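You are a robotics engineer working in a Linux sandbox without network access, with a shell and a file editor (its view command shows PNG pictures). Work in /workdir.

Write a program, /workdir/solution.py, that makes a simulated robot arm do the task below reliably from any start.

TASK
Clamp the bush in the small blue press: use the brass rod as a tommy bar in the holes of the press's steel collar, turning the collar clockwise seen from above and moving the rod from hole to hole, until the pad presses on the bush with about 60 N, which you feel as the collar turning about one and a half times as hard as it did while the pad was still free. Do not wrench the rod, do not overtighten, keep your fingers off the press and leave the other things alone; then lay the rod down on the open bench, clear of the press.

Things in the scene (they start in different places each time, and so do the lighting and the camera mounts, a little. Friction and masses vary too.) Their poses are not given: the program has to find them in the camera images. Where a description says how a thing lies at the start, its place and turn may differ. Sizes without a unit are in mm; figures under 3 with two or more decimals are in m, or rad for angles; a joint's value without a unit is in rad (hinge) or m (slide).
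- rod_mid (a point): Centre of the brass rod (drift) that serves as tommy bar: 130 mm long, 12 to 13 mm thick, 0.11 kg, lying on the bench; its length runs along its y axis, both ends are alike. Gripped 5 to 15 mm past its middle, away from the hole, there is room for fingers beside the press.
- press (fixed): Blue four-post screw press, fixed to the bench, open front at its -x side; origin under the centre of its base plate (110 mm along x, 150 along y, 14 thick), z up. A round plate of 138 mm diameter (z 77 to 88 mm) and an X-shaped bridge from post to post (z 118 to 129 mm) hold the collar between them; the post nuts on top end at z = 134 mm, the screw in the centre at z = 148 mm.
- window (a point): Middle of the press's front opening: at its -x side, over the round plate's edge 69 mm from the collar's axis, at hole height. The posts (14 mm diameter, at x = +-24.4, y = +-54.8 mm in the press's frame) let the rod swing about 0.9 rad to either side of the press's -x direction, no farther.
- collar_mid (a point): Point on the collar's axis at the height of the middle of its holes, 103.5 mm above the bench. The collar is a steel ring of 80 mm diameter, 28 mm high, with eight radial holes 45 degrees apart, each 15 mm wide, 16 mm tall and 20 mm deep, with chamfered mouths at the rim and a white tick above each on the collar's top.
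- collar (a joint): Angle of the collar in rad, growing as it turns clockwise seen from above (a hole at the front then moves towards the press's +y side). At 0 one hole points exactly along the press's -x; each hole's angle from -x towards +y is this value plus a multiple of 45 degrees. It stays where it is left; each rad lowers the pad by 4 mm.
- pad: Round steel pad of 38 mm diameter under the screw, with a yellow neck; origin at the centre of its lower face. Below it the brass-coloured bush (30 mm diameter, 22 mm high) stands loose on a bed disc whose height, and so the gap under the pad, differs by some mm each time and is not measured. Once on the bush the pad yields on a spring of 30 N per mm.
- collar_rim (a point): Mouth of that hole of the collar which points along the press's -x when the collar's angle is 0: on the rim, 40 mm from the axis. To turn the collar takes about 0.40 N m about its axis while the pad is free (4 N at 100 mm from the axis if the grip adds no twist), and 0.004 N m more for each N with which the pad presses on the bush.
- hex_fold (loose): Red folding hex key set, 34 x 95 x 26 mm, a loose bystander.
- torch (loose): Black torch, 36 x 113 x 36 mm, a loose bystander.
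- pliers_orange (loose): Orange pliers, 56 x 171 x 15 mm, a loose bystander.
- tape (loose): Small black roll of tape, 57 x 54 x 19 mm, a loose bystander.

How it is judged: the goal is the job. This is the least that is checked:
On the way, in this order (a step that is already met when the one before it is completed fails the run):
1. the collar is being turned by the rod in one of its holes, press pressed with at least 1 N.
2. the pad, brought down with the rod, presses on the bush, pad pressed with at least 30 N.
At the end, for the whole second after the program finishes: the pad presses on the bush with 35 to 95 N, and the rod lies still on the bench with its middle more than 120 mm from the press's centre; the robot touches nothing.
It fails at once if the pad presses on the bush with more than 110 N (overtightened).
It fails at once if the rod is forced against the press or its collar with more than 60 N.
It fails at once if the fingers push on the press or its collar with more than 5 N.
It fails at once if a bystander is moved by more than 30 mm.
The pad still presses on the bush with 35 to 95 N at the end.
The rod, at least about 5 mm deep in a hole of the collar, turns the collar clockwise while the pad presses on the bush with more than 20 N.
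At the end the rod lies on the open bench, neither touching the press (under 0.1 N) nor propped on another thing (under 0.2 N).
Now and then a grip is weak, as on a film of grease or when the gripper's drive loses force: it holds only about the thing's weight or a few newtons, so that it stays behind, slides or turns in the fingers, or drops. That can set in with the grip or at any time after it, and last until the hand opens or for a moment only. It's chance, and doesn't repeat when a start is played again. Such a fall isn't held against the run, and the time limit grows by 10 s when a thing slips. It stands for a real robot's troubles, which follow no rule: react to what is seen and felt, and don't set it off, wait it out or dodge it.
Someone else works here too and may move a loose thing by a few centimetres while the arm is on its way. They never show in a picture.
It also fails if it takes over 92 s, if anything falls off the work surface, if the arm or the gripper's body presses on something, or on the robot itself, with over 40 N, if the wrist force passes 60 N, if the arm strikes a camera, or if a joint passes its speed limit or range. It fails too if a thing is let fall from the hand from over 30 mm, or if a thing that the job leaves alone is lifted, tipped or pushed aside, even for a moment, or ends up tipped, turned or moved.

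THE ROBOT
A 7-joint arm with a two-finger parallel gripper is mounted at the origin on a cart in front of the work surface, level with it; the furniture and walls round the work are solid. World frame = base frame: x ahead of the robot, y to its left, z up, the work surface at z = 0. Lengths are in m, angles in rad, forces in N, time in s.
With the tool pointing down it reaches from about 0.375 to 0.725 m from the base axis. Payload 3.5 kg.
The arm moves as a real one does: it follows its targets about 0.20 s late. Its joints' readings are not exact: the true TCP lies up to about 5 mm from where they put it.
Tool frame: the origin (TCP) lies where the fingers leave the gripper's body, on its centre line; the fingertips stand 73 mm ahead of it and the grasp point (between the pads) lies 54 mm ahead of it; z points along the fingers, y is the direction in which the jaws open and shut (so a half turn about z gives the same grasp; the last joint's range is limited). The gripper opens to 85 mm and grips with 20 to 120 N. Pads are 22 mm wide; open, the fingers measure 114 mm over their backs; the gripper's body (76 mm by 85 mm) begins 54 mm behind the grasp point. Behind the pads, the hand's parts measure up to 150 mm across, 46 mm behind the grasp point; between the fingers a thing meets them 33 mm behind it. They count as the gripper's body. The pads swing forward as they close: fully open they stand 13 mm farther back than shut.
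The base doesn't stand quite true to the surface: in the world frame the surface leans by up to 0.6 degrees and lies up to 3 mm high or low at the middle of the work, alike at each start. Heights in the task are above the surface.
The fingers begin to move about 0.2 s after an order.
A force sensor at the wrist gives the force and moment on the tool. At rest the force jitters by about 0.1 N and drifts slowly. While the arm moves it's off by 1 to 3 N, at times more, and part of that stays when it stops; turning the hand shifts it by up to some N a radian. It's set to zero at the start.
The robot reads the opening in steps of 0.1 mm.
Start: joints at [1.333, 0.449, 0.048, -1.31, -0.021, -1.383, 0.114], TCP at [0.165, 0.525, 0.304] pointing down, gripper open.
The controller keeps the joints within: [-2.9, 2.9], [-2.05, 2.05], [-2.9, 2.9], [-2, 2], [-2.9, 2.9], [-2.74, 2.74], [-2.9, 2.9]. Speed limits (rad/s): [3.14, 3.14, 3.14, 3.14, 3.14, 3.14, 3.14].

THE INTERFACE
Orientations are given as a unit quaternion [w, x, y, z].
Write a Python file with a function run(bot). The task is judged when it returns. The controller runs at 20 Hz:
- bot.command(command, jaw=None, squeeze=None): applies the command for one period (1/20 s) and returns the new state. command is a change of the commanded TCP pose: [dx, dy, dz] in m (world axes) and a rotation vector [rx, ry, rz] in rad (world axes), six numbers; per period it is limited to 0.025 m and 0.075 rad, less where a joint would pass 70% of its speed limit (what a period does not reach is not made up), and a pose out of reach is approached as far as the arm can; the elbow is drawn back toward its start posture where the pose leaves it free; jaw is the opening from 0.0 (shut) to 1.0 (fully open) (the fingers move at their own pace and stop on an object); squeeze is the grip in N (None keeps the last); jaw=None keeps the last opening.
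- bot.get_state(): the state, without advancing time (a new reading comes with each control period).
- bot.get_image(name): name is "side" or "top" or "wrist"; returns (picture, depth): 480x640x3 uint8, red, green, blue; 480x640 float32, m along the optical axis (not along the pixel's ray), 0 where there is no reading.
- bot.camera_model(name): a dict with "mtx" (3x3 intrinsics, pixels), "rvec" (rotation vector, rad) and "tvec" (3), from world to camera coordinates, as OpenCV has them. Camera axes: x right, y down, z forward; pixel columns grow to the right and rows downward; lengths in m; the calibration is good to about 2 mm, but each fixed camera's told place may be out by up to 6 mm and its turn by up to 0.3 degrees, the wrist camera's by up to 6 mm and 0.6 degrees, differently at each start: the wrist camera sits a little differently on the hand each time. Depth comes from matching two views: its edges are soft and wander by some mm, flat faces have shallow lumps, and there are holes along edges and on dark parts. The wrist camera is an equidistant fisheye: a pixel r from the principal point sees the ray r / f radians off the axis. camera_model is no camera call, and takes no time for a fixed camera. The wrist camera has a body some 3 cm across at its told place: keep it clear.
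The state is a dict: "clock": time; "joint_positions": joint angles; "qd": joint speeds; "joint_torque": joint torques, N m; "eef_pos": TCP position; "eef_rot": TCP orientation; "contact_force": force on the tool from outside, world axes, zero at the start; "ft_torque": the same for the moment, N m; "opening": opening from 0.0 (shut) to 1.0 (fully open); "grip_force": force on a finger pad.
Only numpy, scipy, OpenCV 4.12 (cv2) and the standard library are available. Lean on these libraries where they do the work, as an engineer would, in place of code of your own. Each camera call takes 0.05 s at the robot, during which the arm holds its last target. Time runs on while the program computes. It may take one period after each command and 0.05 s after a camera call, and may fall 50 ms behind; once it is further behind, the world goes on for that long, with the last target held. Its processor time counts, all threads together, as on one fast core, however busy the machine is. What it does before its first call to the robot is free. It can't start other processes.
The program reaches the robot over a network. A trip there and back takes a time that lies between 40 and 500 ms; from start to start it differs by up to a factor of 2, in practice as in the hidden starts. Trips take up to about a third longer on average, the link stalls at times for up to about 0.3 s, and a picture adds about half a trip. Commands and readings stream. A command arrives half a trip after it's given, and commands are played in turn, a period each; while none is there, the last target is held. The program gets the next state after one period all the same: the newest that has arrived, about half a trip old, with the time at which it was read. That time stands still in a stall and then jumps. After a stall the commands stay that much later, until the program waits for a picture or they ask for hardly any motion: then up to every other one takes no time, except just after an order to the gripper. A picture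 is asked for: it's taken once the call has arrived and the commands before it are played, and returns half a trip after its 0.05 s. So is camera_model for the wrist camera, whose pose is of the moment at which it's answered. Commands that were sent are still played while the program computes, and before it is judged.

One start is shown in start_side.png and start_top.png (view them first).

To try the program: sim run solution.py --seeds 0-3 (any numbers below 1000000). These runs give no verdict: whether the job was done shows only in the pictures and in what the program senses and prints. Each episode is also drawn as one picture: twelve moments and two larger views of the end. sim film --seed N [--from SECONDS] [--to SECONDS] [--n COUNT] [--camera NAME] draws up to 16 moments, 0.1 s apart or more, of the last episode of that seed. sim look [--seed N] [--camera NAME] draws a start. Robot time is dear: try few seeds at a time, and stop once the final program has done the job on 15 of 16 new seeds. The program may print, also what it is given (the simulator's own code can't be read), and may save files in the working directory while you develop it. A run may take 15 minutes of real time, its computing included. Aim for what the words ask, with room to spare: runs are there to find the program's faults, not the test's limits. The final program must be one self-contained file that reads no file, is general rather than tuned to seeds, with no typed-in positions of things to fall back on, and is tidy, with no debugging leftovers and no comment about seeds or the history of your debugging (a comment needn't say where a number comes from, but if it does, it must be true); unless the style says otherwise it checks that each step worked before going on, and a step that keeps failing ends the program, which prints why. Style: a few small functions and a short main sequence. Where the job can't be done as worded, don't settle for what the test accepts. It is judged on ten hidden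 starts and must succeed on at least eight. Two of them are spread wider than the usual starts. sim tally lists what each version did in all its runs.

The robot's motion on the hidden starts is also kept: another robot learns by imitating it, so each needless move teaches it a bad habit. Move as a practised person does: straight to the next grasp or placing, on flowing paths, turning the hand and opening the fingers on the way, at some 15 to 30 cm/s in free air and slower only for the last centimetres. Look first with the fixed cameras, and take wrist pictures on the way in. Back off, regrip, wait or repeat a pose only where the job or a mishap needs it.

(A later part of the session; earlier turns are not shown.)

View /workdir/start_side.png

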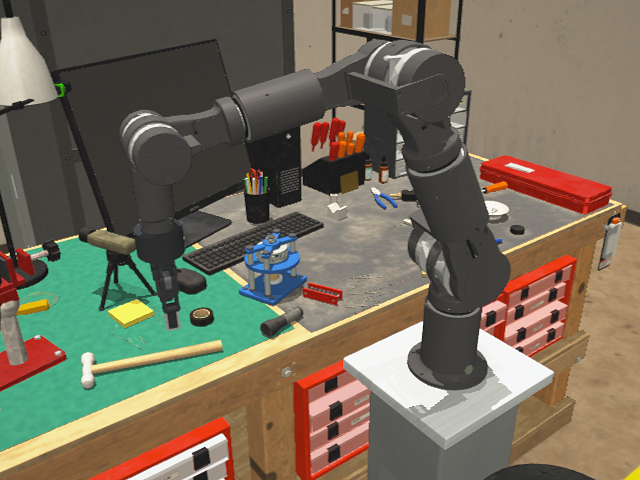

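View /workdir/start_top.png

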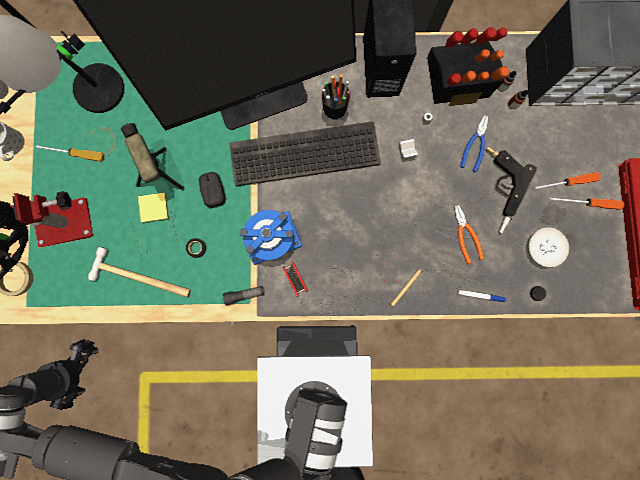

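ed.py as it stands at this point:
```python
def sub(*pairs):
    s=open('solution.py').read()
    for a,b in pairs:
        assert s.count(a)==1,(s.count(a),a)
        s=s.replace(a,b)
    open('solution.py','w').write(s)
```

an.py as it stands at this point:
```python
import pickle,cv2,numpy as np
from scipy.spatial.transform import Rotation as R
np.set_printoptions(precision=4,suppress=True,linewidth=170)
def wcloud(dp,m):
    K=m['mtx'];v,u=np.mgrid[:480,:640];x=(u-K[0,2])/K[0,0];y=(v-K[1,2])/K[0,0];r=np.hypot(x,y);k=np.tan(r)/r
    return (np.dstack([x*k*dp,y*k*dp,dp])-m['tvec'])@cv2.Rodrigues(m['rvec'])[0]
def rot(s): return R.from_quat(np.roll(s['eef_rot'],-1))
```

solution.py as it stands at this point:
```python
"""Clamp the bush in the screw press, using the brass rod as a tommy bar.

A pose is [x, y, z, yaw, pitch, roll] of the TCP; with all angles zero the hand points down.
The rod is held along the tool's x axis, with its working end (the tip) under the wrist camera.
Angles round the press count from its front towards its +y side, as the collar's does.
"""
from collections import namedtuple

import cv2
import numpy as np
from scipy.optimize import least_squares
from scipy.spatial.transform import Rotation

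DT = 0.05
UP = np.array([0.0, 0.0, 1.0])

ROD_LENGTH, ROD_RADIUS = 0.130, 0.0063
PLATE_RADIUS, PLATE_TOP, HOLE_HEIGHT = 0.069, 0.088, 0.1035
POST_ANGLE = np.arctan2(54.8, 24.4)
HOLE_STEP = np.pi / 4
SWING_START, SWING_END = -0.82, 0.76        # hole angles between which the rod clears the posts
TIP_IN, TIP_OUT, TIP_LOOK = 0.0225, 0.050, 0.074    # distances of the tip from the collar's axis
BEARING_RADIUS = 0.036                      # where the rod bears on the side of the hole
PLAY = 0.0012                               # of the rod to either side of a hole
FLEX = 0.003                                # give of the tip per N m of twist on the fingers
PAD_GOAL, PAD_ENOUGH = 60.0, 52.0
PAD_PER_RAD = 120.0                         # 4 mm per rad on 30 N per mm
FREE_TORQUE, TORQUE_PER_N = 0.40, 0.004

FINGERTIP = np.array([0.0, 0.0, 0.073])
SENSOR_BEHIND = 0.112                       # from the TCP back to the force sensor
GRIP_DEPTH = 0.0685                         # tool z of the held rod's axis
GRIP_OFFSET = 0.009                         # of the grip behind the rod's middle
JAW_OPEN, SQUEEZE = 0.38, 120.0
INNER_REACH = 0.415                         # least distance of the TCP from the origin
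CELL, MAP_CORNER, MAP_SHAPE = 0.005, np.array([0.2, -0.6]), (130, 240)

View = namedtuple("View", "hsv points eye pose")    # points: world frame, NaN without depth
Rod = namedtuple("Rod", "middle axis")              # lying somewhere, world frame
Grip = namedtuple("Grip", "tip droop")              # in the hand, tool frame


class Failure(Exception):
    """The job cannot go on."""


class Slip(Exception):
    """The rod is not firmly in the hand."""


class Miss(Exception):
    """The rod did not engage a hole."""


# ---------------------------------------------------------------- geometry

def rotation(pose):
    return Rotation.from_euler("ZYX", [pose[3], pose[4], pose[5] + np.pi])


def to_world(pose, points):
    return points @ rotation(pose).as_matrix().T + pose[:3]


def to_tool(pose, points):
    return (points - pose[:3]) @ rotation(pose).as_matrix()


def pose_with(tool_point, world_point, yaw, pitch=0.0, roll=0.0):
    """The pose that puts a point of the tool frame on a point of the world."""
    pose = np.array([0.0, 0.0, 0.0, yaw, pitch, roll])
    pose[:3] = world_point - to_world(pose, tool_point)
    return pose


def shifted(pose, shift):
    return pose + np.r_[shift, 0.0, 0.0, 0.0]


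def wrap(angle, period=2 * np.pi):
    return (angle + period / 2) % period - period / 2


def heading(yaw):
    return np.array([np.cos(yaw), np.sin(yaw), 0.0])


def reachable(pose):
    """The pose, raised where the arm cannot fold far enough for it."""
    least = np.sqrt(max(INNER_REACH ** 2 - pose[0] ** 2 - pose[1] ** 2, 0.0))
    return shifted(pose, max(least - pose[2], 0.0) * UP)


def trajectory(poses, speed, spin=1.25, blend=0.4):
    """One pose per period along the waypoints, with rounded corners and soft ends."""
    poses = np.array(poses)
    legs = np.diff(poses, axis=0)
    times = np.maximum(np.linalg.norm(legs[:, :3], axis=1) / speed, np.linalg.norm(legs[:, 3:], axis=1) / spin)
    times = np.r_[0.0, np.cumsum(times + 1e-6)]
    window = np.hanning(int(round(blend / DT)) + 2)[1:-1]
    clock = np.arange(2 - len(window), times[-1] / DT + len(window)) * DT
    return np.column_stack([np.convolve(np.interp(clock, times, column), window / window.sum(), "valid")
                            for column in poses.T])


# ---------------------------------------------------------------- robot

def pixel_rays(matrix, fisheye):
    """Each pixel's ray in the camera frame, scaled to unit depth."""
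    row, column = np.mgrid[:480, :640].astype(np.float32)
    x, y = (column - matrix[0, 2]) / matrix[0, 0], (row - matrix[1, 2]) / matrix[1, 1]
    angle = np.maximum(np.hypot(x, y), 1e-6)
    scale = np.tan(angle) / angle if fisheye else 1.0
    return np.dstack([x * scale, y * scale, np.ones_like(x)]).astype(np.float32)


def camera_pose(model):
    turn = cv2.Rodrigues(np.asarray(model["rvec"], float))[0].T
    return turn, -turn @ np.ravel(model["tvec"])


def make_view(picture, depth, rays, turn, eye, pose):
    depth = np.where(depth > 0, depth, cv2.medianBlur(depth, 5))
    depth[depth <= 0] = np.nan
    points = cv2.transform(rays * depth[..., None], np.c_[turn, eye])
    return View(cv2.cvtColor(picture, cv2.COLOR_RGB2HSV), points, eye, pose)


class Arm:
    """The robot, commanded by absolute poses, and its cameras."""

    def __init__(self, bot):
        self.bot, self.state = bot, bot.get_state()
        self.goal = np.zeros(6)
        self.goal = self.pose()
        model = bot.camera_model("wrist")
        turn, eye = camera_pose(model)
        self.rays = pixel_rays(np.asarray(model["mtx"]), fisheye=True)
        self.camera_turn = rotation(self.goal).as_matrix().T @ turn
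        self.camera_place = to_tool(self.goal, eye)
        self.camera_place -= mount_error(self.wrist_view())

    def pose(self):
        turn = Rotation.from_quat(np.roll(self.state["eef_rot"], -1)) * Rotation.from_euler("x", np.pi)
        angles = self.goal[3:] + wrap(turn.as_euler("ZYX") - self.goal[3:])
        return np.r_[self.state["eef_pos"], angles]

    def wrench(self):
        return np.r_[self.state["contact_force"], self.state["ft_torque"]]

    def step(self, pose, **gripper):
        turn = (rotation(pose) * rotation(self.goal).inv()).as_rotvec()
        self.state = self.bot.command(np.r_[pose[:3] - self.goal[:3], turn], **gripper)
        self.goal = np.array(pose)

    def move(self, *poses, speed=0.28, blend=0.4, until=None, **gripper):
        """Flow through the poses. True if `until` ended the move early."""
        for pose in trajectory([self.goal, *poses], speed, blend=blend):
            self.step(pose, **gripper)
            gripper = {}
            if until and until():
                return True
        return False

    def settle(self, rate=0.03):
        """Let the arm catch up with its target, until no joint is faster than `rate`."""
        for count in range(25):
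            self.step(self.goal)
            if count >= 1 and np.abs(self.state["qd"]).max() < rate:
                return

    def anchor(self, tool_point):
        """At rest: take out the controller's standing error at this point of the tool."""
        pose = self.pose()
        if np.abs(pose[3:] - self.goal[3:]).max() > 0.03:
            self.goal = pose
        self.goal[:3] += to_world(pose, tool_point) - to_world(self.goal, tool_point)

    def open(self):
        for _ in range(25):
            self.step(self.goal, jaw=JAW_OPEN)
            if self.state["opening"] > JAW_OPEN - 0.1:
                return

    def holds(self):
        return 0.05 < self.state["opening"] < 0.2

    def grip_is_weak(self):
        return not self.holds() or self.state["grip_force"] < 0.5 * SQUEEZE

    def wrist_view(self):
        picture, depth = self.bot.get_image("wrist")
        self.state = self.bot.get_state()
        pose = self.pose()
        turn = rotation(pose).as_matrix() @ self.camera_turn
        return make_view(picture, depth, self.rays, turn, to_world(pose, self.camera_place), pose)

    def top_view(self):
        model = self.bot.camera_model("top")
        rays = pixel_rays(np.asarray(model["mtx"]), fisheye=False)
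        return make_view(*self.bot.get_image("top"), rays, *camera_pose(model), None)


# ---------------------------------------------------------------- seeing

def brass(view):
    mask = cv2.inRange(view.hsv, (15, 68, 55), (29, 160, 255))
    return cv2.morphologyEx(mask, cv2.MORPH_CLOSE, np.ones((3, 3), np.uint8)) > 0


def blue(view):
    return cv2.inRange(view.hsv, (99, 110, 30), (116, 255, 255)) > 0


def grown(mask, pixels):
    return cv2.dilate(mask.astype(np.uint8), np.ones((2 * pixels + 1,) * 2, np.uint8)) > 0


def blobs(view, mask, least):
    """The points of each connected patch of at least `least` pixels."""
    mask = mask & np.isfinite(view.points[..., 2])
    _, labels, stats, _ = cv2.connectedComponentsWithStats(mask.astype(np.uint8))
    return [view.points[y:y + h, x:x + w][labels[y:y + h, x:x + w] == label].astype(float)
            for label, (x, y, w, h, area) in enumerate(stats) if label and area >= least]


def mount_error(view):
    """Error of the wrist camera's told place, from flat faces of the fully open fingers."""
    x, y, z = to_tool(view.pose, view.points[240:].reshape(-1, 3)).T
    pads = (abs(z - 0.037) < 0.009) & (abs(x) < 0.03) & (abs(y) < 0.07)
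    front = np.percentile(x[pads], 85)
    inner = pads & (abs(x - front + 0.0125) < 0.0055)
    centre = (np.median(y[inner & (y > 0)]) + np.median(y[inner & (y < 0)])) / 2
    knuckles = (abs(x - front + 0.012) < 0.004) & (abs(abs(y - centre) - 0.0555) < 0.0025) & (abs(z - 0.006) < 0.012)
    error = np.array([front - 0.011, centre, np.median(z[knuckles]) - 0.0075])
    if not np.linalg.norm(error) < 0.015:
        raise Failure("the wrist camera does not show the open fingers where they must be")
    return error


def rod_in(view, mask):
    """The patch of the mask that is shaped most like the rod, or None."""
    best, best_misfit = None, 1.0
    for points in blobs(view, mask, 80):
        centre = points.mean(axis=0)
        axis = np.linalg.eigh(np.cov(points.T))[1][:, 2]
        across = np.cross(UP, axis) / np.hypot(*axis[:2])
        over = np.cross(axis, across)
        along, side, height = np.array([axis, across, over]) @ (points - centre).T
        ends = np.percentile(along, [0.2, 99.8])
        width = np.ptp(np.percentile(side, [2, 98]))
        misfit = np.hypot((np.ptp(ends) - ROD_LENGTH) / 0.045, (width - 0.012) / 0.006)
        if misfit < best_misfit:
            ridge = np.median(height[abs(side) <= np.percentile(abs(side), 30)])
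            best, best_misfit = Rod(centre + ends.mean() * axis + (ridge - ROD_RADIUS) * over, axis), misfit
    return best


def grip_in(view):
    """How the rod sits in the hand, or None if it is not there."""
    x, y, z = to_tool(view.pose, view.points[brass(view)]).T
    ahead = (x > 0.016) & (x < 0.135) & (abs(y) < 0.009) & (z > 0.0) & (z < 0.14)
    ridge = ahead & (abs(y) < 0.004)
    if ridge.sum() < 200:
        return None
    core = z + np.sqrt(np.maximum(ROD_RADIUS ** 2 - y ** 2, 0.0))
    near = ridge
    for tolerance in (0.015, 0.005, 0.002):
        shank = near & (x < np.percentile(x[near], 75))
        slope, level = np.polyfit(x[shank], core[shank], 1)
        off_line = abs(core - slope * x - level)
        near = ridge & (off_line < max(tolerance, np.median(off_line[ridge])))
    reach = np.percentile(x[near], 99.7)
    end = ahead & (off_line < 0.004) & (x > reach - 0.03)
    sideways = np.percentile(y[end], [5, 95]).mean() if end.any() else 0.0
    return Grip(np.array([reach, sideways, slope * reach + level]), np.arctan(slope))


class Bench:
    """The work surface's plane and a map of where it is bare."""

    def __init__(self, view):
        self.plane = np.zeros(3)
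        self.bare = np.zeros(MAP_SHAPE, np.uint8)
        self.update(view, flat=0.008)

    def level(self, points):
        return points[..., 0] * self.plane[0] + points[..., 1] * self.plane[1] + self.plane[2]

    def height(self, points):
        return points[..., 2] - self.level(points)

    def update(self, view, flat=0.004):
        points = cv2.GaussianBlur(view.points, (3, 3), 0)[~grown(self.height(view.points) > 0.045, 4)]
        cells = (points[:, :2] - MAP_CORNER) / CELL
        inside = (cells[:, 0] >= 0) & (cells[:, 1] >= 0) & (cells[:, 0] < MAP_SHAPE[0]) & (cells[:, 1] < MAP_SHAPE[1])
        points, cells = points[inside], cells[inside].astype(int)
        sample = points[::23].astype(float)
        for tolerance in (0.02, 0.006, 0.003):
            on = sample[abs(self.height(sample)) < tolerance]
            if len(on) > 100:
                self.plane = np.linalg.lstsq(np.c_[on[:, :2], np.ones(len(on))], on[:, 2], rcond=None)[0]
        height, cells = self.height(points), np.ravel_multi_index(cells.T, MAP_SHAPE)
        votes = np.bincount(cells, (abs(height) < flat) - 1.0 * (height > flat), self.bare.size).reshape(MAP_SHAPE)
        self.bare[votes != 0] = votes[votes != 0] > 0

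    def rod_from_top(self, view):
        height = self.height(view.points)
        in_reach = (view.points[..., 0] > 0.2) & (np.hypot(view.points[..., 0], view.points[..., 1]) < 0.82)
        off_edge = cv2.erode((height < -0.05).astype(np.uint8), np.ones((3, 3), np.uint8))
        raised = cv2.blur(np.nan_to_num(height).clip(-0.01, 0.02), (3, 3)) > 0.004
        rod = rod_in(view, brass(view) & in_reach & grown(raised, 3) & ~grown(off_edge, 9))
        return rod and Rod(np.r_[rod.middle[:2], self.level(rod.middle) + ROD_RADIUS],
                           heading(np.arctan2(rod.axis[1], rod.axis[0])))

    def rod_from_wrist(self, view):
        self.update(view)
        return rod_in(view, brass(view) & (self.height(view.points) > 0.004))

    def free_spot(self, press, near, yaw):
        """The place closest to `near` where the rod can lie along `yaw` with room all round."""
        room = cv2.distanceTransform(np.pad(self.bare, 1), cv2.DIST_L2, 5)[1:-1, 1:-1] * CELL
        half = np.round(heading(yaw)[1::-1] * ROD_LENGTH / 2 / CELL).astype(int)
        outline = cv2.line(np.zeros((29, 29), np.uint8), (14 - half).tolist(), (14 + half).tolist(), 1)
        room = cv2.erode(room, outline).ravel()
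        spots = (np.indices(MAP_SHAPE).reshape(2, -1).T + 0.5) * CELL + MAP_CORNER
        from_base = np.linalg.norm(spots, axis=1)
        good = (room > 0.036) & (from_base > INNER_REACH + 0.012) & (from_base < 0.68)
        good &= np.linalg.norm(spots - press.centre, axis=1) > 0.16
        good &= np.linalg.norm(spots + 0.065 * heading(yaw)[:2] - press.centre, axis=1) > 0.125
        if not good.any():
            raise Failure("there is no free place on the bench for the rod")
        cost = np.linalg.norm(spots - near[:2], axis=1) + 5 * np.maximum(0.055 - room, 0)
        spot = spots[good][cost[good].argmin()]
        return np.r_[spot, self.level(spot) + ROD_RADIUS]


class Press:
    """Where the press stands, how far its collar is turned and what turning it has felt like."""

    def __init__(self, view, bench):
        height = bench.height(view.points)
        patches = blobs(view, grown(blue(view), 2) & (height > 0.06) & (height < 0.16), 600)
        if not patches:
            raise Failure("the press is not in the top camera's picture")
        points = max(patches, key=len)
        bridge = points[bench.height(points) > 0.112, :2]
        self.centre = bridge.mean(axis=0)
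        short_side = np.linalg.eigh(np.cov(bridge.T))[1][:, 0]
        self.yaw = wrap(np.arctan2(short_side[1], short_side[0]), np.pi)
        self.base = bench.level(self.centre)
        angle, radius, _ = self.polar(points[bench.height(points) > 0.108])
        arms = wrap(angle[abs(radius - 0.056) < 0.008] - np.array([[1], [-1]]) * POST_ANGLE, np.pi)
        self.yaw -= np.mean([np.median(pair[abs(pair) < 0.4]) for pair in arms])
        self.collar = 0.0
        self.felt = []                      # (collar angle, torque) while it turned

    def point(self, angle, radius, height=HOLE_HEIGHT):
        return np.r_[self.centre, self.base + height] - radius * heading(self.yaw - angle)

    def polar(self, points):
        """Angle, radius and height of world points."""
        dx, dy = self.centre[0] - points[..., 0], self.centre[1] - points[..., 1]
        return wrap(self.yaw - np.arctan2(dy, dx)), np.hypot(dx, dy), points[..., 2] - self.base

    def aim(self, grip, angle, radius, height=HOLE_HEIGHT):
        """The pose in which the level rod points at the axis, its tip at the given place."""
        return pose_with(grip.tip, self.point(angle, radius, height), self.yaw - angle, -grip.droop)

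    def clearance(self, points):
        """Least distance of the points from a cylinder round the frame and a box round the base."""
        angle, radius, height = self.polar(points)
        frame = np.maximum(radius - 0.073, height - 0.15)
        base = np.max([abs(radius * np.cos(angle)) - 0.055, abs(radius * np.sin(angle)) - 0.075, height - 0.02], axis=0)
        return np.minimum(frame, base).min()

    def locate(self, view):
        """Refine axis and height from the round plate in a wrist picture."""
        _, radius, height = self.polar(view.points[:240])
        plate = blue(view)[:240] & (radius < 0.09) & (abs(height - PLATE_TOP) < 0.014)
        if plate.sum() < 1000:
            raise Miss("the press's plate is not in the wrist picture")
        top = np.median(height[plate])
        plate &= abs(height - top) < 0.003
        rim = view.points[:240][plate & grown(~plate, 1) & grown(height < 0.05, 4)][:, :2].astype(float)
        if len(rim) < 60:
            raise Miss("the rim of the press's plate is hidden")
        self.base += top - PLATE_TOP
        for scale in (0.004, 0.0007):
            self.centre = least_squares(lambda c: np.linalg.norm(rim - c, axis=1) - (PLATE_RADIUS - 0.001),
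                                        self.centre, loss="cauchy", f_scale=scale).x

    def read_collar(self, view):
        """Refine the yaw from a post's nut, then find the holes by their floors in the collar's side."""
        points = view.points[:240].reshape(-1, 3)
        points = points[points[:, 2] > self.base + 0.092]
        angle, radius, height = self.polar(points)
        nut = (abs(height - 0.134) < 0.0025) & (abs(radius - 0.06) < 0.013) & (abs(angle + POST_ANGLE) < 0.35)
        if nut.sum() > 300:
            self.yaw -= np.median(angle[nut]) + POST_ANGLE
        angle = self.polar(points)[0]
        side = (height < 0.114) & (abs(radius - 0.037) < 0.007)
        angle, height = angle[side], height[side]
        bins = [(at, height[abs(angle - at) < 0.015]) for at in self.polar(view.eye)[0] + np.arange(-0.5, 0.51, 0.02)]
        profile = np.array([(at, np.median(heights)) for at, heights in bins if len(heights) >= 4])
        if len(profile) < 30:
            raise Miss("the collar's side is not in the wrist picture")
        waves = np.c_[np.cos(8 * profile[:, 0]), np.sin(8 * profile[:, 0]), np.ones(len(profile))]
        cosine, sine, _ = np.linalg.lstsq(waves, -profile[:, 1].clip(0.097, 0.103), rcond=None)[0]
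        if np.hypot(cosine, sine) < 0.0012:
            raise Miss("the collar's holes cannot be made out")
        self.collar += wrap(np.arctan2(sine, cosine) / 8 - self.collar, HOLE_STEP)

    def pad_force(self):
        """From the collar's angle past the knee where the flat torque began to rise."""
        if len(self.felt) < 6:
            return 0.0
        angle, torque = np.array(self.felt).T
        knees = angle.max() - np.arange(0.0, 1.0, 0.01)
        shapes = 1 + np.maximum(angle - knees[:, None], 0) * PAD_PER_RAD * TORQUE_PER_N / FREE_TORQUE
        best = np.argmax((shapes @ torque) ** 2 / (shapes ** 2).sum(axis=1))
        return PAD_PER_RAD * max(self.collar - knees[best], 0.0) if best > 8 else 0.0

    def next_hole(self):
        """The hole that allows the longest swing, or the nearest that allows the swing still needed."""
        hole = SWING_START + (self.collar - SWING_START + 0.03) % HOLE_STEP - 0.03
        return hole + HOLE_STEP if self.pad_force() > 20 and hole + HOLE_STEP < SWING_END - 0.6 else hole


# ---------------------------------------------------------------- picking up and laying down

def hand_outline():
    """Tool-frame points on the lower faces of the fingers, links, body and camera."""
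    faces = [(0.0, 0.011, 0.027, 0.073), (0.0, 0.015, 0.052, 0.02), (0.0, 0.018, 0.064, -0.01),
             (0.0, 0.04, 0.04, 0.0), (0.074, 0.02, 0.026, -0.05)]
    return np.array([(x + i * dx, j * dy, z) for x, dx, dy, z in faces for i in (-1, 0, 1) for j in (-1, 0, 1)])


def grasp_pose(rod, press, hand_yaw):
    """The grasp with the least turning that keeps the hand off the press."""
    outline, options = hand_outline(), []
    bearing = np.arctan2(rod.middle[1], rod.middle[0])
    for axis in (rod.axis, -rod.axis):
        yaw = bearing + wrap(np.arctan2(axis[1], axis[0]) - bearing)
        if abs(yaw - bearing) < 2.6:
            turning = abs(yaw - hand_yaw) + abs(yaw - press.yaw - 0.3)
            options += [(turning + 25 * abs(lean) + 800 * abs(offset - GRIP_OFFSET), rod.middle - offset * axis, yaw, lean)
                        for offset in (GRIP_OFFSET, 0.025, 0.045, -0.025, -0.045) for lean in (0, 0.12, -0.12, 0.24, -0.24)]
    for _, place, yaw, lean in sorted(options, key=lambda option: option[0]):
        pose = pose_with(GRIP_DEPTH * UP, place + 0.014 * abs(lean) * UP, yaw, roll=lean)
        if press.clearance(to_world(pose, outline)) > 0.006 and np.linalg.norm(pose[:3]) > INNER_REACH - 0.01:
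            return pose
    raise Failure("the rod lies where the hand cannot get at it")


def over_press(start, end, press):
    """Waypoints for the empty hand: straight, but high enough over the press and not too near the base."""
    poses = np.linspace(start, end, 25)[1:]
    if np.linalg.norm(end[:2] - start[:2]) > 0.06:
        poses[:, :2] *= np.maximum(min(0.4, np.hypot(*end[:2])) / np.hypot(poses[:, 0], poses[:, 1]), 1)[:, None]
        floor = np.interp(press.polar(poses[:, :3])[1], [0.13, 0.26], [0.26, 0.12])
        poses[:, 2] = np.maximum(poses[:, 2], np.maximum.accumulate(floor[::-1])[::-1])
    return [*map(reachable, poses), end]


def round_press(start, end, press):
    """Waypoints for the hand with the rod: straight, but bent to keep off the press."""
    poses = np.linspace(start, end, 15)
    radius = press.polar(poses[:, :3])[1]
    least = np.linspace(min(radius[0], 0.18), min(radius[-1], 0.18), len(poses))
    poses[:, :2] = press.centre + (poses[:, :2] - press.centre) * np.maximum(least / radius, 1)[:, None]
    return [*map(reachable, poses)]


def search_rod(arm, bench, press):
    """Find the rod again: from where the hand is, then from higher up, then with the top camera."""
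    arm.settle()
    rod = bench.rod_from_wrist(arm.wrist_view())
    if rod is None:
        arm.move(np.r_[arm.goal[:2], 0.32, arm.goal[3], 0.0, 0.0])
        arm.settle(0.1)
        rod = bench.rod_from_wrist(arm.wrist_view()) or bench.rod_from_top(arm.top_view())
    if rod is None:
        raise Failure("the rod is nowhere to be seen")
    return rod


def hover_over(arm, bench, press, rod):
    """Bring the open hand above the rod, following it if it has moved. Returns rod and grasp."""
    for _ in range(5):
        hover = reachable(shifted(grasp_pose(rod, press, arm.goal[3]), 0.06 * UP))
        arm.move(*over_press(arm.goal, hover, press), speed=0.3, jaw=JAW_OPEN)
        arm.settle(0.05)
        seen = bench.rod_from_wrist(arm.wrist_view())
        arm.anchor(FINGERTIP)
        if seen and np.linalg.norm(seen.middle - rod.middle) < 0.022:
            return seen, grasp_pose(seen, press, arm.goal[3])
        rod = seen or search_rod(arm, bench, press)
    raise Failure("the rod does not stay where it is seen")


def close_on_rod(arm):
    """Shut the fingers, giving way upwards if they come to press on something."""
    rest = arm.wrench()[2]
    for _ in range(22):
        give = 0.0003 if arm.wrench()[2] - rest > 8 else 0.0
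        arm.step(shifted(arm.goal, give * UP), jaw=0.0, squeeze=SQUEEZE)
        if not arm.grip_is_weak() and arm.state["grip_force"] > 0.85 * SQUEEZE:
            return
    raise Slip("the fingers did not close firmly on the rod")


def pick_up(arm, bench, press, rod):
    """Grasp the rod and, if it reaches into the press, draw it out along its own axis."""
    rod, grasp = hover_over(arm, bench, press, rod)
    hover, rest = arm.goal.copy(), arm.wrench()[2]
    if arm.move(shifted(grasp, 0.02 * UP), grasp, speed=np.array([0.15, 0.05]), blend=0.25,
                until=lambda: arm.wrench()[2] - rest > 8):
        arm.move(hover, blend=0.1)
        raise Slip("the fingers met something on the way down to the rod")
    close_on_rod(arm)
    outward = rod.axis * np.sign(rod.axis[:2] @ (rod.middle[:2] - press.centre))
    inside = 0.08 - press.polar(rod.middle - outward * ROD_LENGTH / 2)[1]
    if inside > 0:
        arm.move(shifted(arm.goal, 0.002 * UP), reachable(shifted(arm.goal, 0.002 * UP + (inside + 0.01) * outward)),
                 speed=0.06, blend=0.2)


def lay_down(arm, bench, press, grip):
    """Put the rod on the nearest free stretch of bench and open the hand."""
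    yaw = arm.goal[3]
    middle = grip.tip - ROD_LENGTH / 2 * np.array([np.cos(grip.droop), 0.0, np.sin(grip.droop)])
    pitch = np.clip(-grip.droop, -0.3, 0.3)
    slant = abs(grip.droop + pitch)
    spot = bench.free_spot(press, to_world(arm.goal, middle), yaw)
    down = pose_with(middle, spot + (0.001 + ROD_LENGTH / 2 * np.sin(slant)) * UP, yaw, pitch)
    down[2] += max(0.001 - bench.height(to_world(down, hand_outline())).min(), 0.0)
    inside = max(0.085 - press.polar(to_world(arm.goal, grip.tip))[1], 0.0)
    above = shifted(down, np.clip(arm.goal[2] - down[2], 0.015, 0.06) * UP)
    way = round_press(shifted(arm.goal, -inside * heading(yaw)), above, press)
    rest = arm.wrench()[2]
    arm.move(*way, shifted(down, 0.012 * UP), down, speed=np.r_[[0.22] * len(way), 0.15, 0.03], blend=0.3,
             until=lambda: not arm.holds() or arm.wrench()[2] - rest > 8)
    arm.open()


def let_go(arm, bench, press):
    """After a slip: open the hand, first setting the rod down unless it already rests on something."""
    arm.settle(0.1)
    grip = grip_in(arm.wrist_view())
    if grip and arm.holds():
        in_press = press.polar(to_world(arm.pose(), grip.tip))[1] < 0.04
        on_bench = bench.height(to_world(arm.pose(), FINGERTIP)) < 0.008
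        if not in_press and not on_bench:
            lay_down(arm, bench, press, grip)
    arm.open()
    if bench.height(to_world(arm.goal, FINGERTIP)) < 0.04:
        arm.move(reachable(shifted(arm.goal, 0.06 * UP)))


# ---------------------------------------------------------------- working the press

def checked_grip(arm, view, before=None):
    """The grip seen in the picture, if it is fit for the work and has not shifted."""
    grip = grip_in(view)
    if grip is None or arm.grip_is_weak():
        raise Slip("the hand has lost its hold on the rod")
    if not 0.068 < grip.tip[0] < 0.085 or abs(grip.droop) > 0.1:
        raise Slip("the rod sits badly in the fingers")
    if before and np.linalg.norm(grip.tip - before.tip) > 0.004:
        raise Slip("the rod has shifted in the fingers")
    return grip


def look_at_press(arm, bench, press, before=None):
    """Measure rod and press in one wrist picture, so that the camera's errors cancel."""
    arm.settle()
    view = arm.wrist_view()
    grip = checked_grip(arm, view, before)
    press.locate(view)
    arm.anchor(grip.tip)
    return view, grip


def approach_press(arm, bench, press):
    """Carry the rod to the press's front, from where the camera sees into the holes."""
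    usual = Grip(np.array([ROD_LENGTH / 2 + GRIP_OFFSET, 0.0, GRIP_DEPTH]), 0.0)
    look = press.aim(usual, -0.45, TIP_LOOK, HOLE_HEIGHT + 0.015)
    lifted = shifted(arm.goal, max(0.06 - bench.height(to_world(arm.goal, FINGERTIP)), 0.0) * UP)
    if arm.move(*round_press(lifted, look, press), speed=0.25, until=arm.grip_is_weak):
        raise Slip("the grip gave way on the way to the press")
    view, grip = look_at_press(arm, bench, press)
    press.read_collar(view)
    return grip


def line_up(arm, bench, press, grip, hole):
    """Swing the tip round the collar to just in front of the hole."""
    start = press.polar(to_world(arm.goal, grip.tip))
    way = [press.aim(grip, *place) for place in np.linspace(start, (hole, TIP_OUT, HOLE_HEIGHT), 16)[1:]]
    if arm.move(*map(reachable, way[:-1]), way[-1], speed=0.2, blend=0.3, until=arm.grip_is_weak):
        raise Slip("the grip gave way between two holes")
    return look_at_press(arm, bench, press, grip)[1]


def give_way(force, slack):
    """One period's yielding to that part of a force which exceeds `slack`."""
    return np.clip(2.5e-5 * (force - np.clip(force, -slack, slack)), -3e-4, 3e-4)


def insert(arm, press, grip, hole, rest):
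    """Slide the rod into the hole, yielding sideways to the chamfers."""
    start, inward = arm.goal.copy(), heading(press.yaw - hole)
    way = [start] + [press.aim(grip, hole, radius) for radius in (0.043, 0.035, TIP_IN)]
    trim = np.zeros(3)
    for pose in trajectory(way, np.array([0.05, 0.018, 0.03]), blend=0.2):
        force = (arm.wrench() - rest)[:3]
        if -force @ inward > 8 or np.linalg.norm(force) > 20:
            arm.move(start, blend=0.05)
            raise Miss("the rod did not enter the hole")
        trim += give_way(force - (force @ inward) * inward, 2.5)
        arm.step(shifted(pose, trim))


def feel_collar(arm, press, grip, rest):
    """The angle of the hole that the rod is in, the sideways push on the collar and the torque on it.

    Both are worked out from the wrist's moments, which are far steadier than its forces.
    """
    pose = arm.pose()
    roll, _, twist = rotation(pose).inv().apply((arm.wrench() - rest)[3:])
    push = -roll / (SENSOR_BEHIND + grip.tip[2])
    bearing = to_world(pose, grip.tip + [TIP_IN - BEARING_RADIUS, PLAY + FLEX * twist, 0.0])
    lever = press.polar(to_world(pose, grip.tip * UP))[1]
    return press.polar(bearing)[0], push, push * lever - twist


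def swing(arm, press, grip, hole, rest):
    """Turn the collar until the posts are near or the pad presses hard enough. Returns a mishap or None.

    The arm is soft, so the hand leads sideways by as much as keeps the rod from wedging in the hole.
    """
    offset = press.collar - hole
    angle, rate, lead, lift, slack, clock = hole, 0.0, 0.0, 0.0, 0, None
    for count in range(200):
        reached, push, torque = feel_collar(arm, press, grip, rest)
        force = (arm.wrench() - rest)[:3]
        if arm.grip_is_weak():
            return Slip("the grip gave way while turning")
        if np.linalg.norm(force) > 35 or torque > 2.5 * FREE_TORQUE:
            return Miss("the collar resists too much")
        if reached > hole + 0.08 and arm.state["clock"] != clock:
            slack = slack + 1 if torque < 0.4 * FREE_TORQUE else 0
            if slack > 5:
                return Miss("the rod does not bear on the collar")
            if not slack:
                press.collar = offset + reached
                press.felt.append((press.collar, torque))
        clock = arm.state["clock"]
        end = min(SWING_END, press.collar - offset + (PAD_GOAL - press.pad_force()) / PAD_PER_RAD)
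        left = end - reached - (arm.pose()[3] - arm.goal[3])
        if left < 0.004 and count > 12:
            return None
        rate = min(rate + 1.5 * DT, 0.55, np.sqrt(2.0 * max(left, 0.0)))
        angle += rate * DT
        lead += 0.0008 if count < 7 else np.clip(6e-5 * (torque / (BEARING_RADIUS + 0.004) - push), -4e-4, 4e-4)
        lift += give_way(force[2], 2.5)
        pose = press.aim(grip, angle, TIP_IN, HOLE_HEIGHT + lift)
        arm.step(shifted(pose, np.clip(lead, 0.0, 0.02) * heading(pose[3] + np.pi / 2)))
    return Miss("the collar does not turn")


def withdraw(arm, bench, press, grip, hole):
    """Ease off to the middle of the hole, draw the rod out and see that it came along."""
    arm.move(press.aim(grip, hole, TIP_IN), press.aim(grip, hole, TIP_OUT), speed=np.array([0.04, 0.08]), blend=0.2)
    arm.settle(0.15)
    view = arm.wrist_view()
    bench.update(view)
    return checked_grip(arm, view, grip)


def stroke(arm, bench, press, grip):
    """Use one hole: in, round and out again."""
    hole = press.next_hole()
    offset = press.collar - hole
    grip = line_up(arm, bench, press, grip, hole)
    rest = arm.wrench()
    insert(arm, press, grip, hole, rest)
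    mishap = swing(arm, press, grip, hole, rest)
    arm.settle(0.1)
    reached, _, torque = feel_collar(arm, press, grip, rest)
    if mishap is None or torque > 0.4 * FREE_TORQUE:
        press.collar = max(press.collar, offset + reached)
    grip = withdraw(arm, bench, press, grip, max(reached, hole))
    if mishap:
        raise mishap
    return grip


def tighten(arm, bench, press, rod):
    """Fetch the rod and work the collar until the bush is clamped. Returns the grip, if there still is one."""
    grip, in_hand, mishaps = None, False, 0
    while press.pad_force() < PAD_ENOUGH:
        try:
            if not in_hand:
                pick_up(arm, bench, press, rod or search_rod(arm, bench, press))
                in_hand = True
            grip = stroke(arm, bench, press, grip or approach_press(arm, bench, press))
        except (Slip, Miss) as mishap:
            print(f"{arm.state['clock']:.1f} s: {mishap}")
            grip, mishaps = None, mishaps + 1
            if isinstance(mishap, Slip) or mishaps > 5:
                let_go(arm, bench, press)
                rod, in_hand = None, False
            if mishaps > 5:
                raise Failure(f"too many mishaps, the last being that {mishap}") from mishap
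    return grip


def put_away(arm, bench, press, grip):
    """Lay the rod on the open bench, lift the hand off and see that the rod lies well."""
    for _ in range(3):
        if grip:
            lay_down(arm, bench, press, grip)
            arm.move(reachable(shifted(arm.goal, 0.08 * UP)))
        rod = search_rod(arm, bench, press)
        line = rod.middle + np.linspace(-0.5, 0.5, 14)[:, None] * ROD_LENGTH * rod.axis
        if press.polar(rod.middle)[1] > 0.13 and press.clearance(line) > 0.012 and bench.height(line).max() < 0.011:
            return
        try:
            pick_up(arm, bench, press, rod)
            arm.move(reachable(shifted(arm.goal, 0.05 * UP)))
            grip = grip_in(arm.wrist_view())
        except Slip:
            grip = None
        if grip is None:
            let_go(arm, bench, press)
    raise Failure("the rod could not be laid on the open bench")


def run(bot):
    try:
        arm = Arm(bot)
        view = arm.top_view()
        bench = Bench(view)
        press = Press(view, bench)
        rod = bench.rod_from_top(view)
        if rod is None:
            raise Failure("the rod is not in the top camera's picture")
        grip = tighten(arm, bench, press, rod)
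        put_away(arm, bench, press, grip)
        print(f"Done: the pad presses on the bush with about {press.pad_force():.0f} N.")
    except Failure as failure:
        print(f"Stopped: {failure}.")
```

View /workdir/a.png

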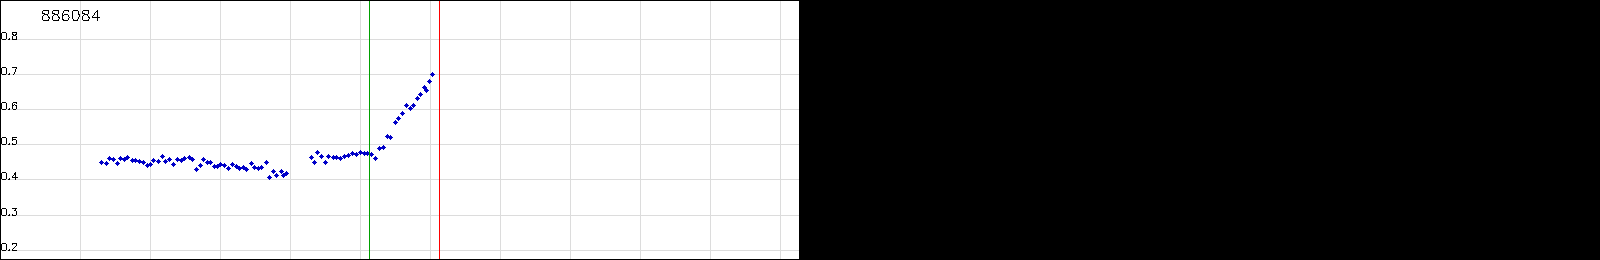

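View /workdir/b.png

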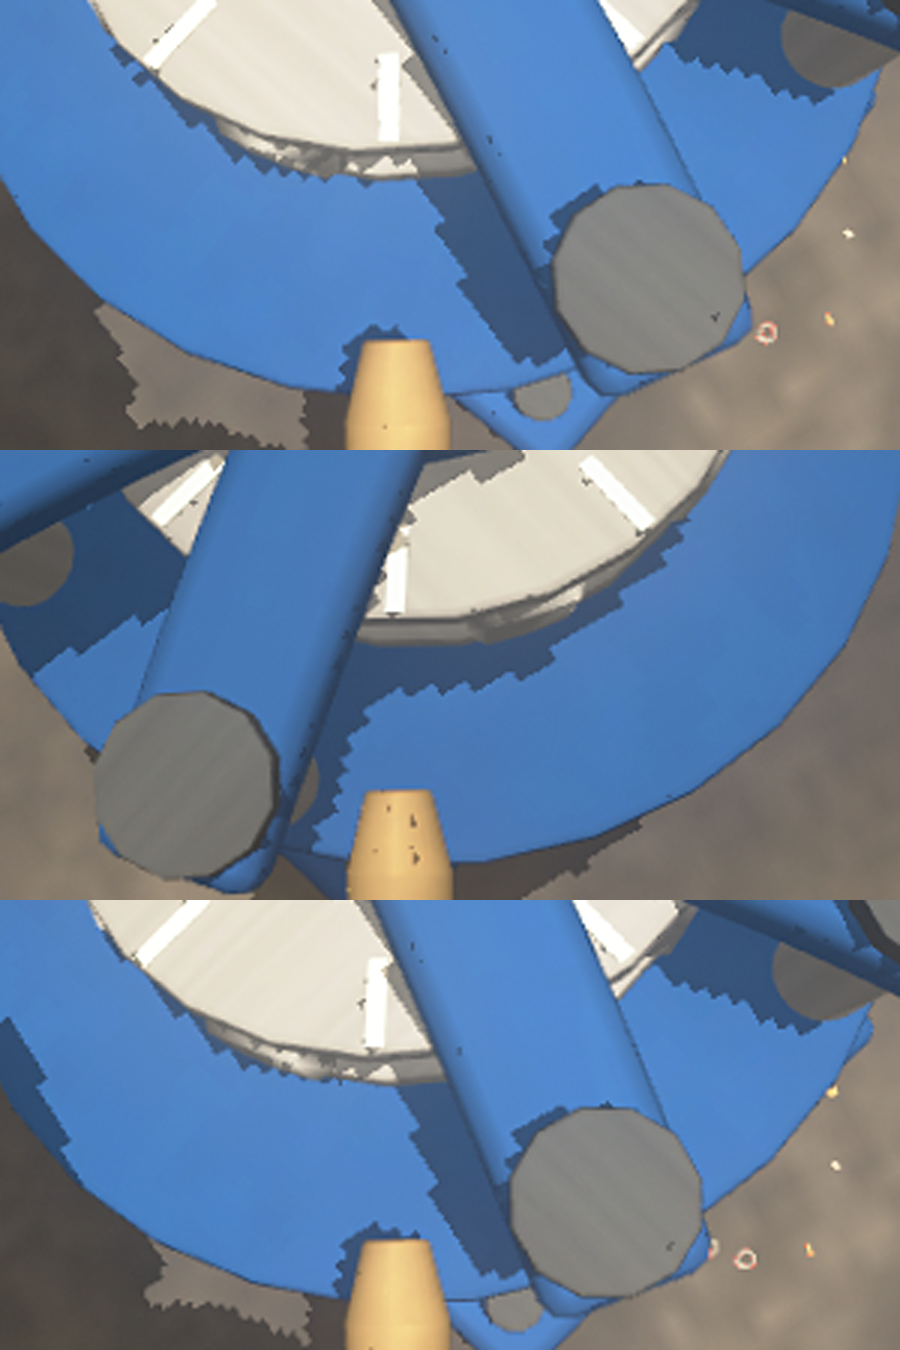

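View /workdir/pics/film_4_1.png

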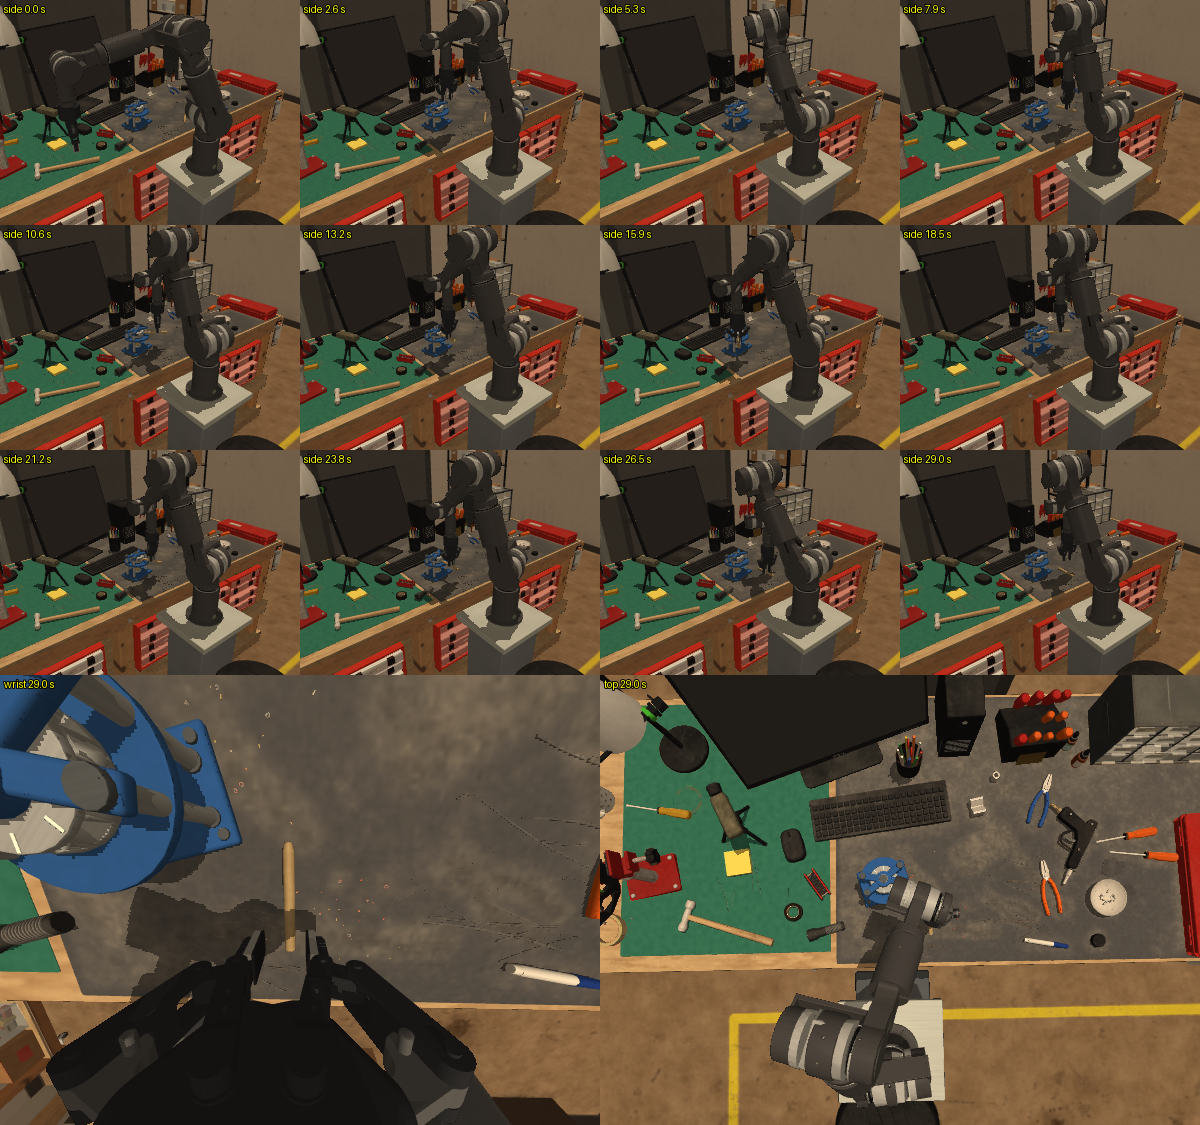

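```bash
cd /workdir; python3 - <<'E'
from ed import sub
sub(("0.0225, 0.050, 0.074 ","0.0237, 0.050, 0.074 "),("FLEX = 0.003 ","FLEX = 0.002 "),("GRIP_DEPTH = 0.0685","GRIP_DEPTH = 0.069 "))
from an import *
d=pickle.load(open('data/r886084.pkl','rb'))
q=np.array([[l[2]['clock'],np.linalg.norm(l[2]['eef_pos']),*l[2]['joint_positions']] for l in d['log']]);print(q[np.argsort(q[:,5])[:40:5]])
E
cat solution.py wrap.py > dev.py; for s in 25 17 22 11; do sim run dev.py --seeds $s; done
```

```text
[[17.1083  0.4157  0.4062  0.2773 -0.2987 -1.9811  0.0975 -0.8945 -0.0157]
 [17.2583  0.4168  0.3221  0.2835 -0.2809 -1.9776  0.0952 -0.895  -0.2663]
 [24.4583  0.4131  0.5151  0.223  -0.3903 -1.976   0.0987 -0.9574  0.0511]
 [24.1583  0.4121  0.4803  0.3007 -0.3651 -1.9752  0.1312 -0.8885  0.0202]
 [16.9083  0.4181  0.4907  0.2866 -0.2973 -1.973   0.1003 -0.8945  0.3111]
 [16.8583  0.4194  0.5059  0.2925 -0.2939 -1.9685  0.1013 -0.8945  0.3883]
 [17.3583  0.4226  0.263   0.2936 -0.2632 -1.9643  0.0926 -0.8951 -0.4306]
 [ 8.9167  0.4365  0.0333  0.2458 -0.1003 -1.961   0.0304 -0.9295 -0.753 ]]
seed 25: ran (32.35 s, 0.06 s of it while the program computed)
  peaks (forces smoothed over 0.04 s; joint_speed as a share of its limit): {'wrist_N': 24.39, 'joint_speed': 0.49}
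  printed:
    5.2 hover_over [ 0.423 -0.226  0.076 -0.788  0.     0.24 ] | c [ 547.7 -152.2] b -3.6 yaw -0.355 col 0.000 pad 0
    6.9 s: the grip gave way on the way to the press
    10.7 hover_over [ 0.387 -0.257  0.074 -0.767  0.     0.   ] | c [ 547.7 -152.2] b -3.6 yaw -0.355 col 0.000 pad 0
    13.9 look_at_press tip [73.  -0.2 68.3] droop -0.014 | c [ 553.9 -152. ] b 0.5 yaw -0.355 col 0.000 pad 0
    13.9 approach_press tip [73.  -0.2 68.3] droop -0.014 | c [ 553.9 -152. ] b 0.5 yaw -0.392 col 0.333 pad 0
    14.8 look_at_press tip [73.2 -0.3 68.4] droop -0.012 | c [ 555.1 -151.4] b 0.3 yaw -0.392 col 0.333 pad 0
    18.5 swing None | c [ 555.1 -151.4] b 0.3 yaw -0.392 col 1.484 pad 0
    19.8 stroke tip [72.6 -0.1 68.5] droop -0.010 | c [ 555.1 -151.4] b 0.3 yaw -0.392 col 1.554 pad 0
    22.7 look_at_press tip [73.2 -0.2 68.4] droop -0.014 | c [ 554.4 -151.7] b 0.4 yaw -0.392 col 1.554 pad 0
    26.2 swing None | c [ 554.4 -151.7] b 0.4 yaw -0.392 col 2.434 pad 52
    27.9 stroke tip [72.8 -0.2 68.3] droop -0.014 | c [ 554.4 -151.7] b 0.4 yaw -0.392 col 2.516 pad 61
    Done: the pad presses on the bush with about 61 N.
    key 798348
seed 25 drawn, picture: /workdir/pics/film_5_25.png
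1 run
seed 17: ran (27.72 s)
  peaks (forces smoothed over 0.04 s; joint_speed as a share of its limit): {'wrist_N': 19.0, 'joint_speed': 0.5}
  printed:
    4.2 hover_over [ 0.409 -0.225  0.074  1.412  0.     0.   ] | c [502.9 -65.5] b -3.7 yaw -0.054 col 0.000 pad 0
    7.7 look_at_press tip [73.7  0.7 70.2] droop 0.010 | c [512.4 -71.7] b -1.0 yaw -0.054 col 0.000 pad 0
    7.7 approach_press tip [73.7  0.7 70.2] droop 0.010 | c [512.4 -71.7] b -1.0 yaw -0.101 col 0.314 pad 0
    8.8 look_at_press tip [73.8  0.6 70.3] droop 0.011 | c [512.7 -70.5] b -1.0 yaw -0.101 col 0.314 pad 0
    12.6 swing None | c [512.7 -70.5] b -1.0 yaw -0.101 col 1.469 pad 0
    14.9 stroke tip [73.9  0.9 70.2] droop 0.008 | c [512.7 -70.5] b -1.0 yaw -0.101 col 1.594 pad 0
    17.1 look_at_press tip [73.8  0.4 70.2] droop 0.009 | c [513.2 -70.6] b -1.0 yaw -0.101 col 1.594 pad 0
    21.0 swing None | c [513.2 -70.6] b -1.0 yaw -0.101 col 2.772 pad 53
    22.6 stroke tip [73.7  0.6 70.3] droop 0.011 | c [513.2 -70.6] b -1.0 yaw -0.101 col 2.830 pad 60
    Done: the pad presses on the bush with about 60 N.
    key 948348
seed 17 drawn, picture: /workdir/pics/film_6_17.png
1 run
seed 22: ran (19.14 s, 0.05 s of it while the program computed)
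  peaks (forces smoothed over 0.04 s; joint_speed as a share of its limit): {'wrist_N': 11.0, 'joint_speed': 0.27}
  printed:
    5.4 hover_over [ 0.368 -0.391  0.075 -0.728  0.     0.   ] | c [590.1 -51.8] b 0.9 yaw 0.169 col 0.000 pad 0
    10.1 look_at_press tip [73.8 -0.2 66.8] droop -0.015 | c [595.1 -50.3] b 0.3 yaw 0.169 col 0.000 pad 0
    10.1 approach_press tip [73.8 -0.2 66.8] droop -0.015 | c [595.1 -50.3] b 0.3 yaw 0.130 col 0.236 pad 0
    11.0 look_at_press tip [74.1 -0.3 66.9] droop -0.015 | c [595.3 -50.5] b 0.1 yaw 0.130 col 0.236 pad 0
    13.2 swing None | c [595.3 -50.5] b 0.1 yaw 0.130 col 0.467 pad 119
    14.8 stroke tip [73.6 -0.2 66.9] droop -0.014 | c [595.3 -50.5] b 0.1 yaw 0.130 col 0.593 pad 134
    Done: the pad presses on the bush with about 134 N.
    key 408277
seed 22 drawn, picture: /workdir/pics/film_7_22.png
1 run
seed 11: ran (27.97 s)
  peaks (forces smoothed over 0.04 s; joint_speed as a share of its limit): {'wrist_N': 21.01, 'joint_speed': 0.54}
  printed:
    5.3 hover_over [ 0.385 -0.28   0.074 -0.58   0.     0.   ] | c [493.   38.8] b -1.5 yaw -0.324 col 0.000 pad 0
    9.0 look_at_press tip [73.4  0.  68.8] droop -0.006 | c [505.2  40.3] b -1.0 yaw -0.324 col 0.000 pad 0
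    9.0 approach_press tip [73.4  0.  68.8] droop -0.006 | c [505.2  40.3] b -1.0 yaw -0.352 col 0.377 pad 0
    10.1 look_at_press tip [73.7  0.3 68.8] droop -0.005 | c [505.5  40.9] b -1.4 yaw -0.352 col 0.377 pad 0
    13.9 swing None | c [505.5  40.9] b -1.4 yaw -0.352 col 1.453 pad 0
    15.6 stroke tip [73.7  0.4 68.9] droop -0.004 | c [505.5  40.9] b -1.4 yaw -0.352 col 1.536 pad 0
    17.7 look_at_press tip [74.  -0.  68.9] droop -0.004 | c [505.7  40.6] b -1.3 yaw -0.352 col 1.536 pad 0
    22.1 swing None | c [505.7  40.6] b -1.3 yaw -0.352 col 2.982 pad 52
    23.6 stroke tip [73.7  0.4 68.8] droop -0.007 | c [505.7  40.6] b -1.3 yaw -0.352 col 3.050 pad 60
    Done: the pad presses on the bush with about 60 N.
    key 967187
seed 11 drawn, picture: /workdir/pics/film_8_11.png
1 run
```

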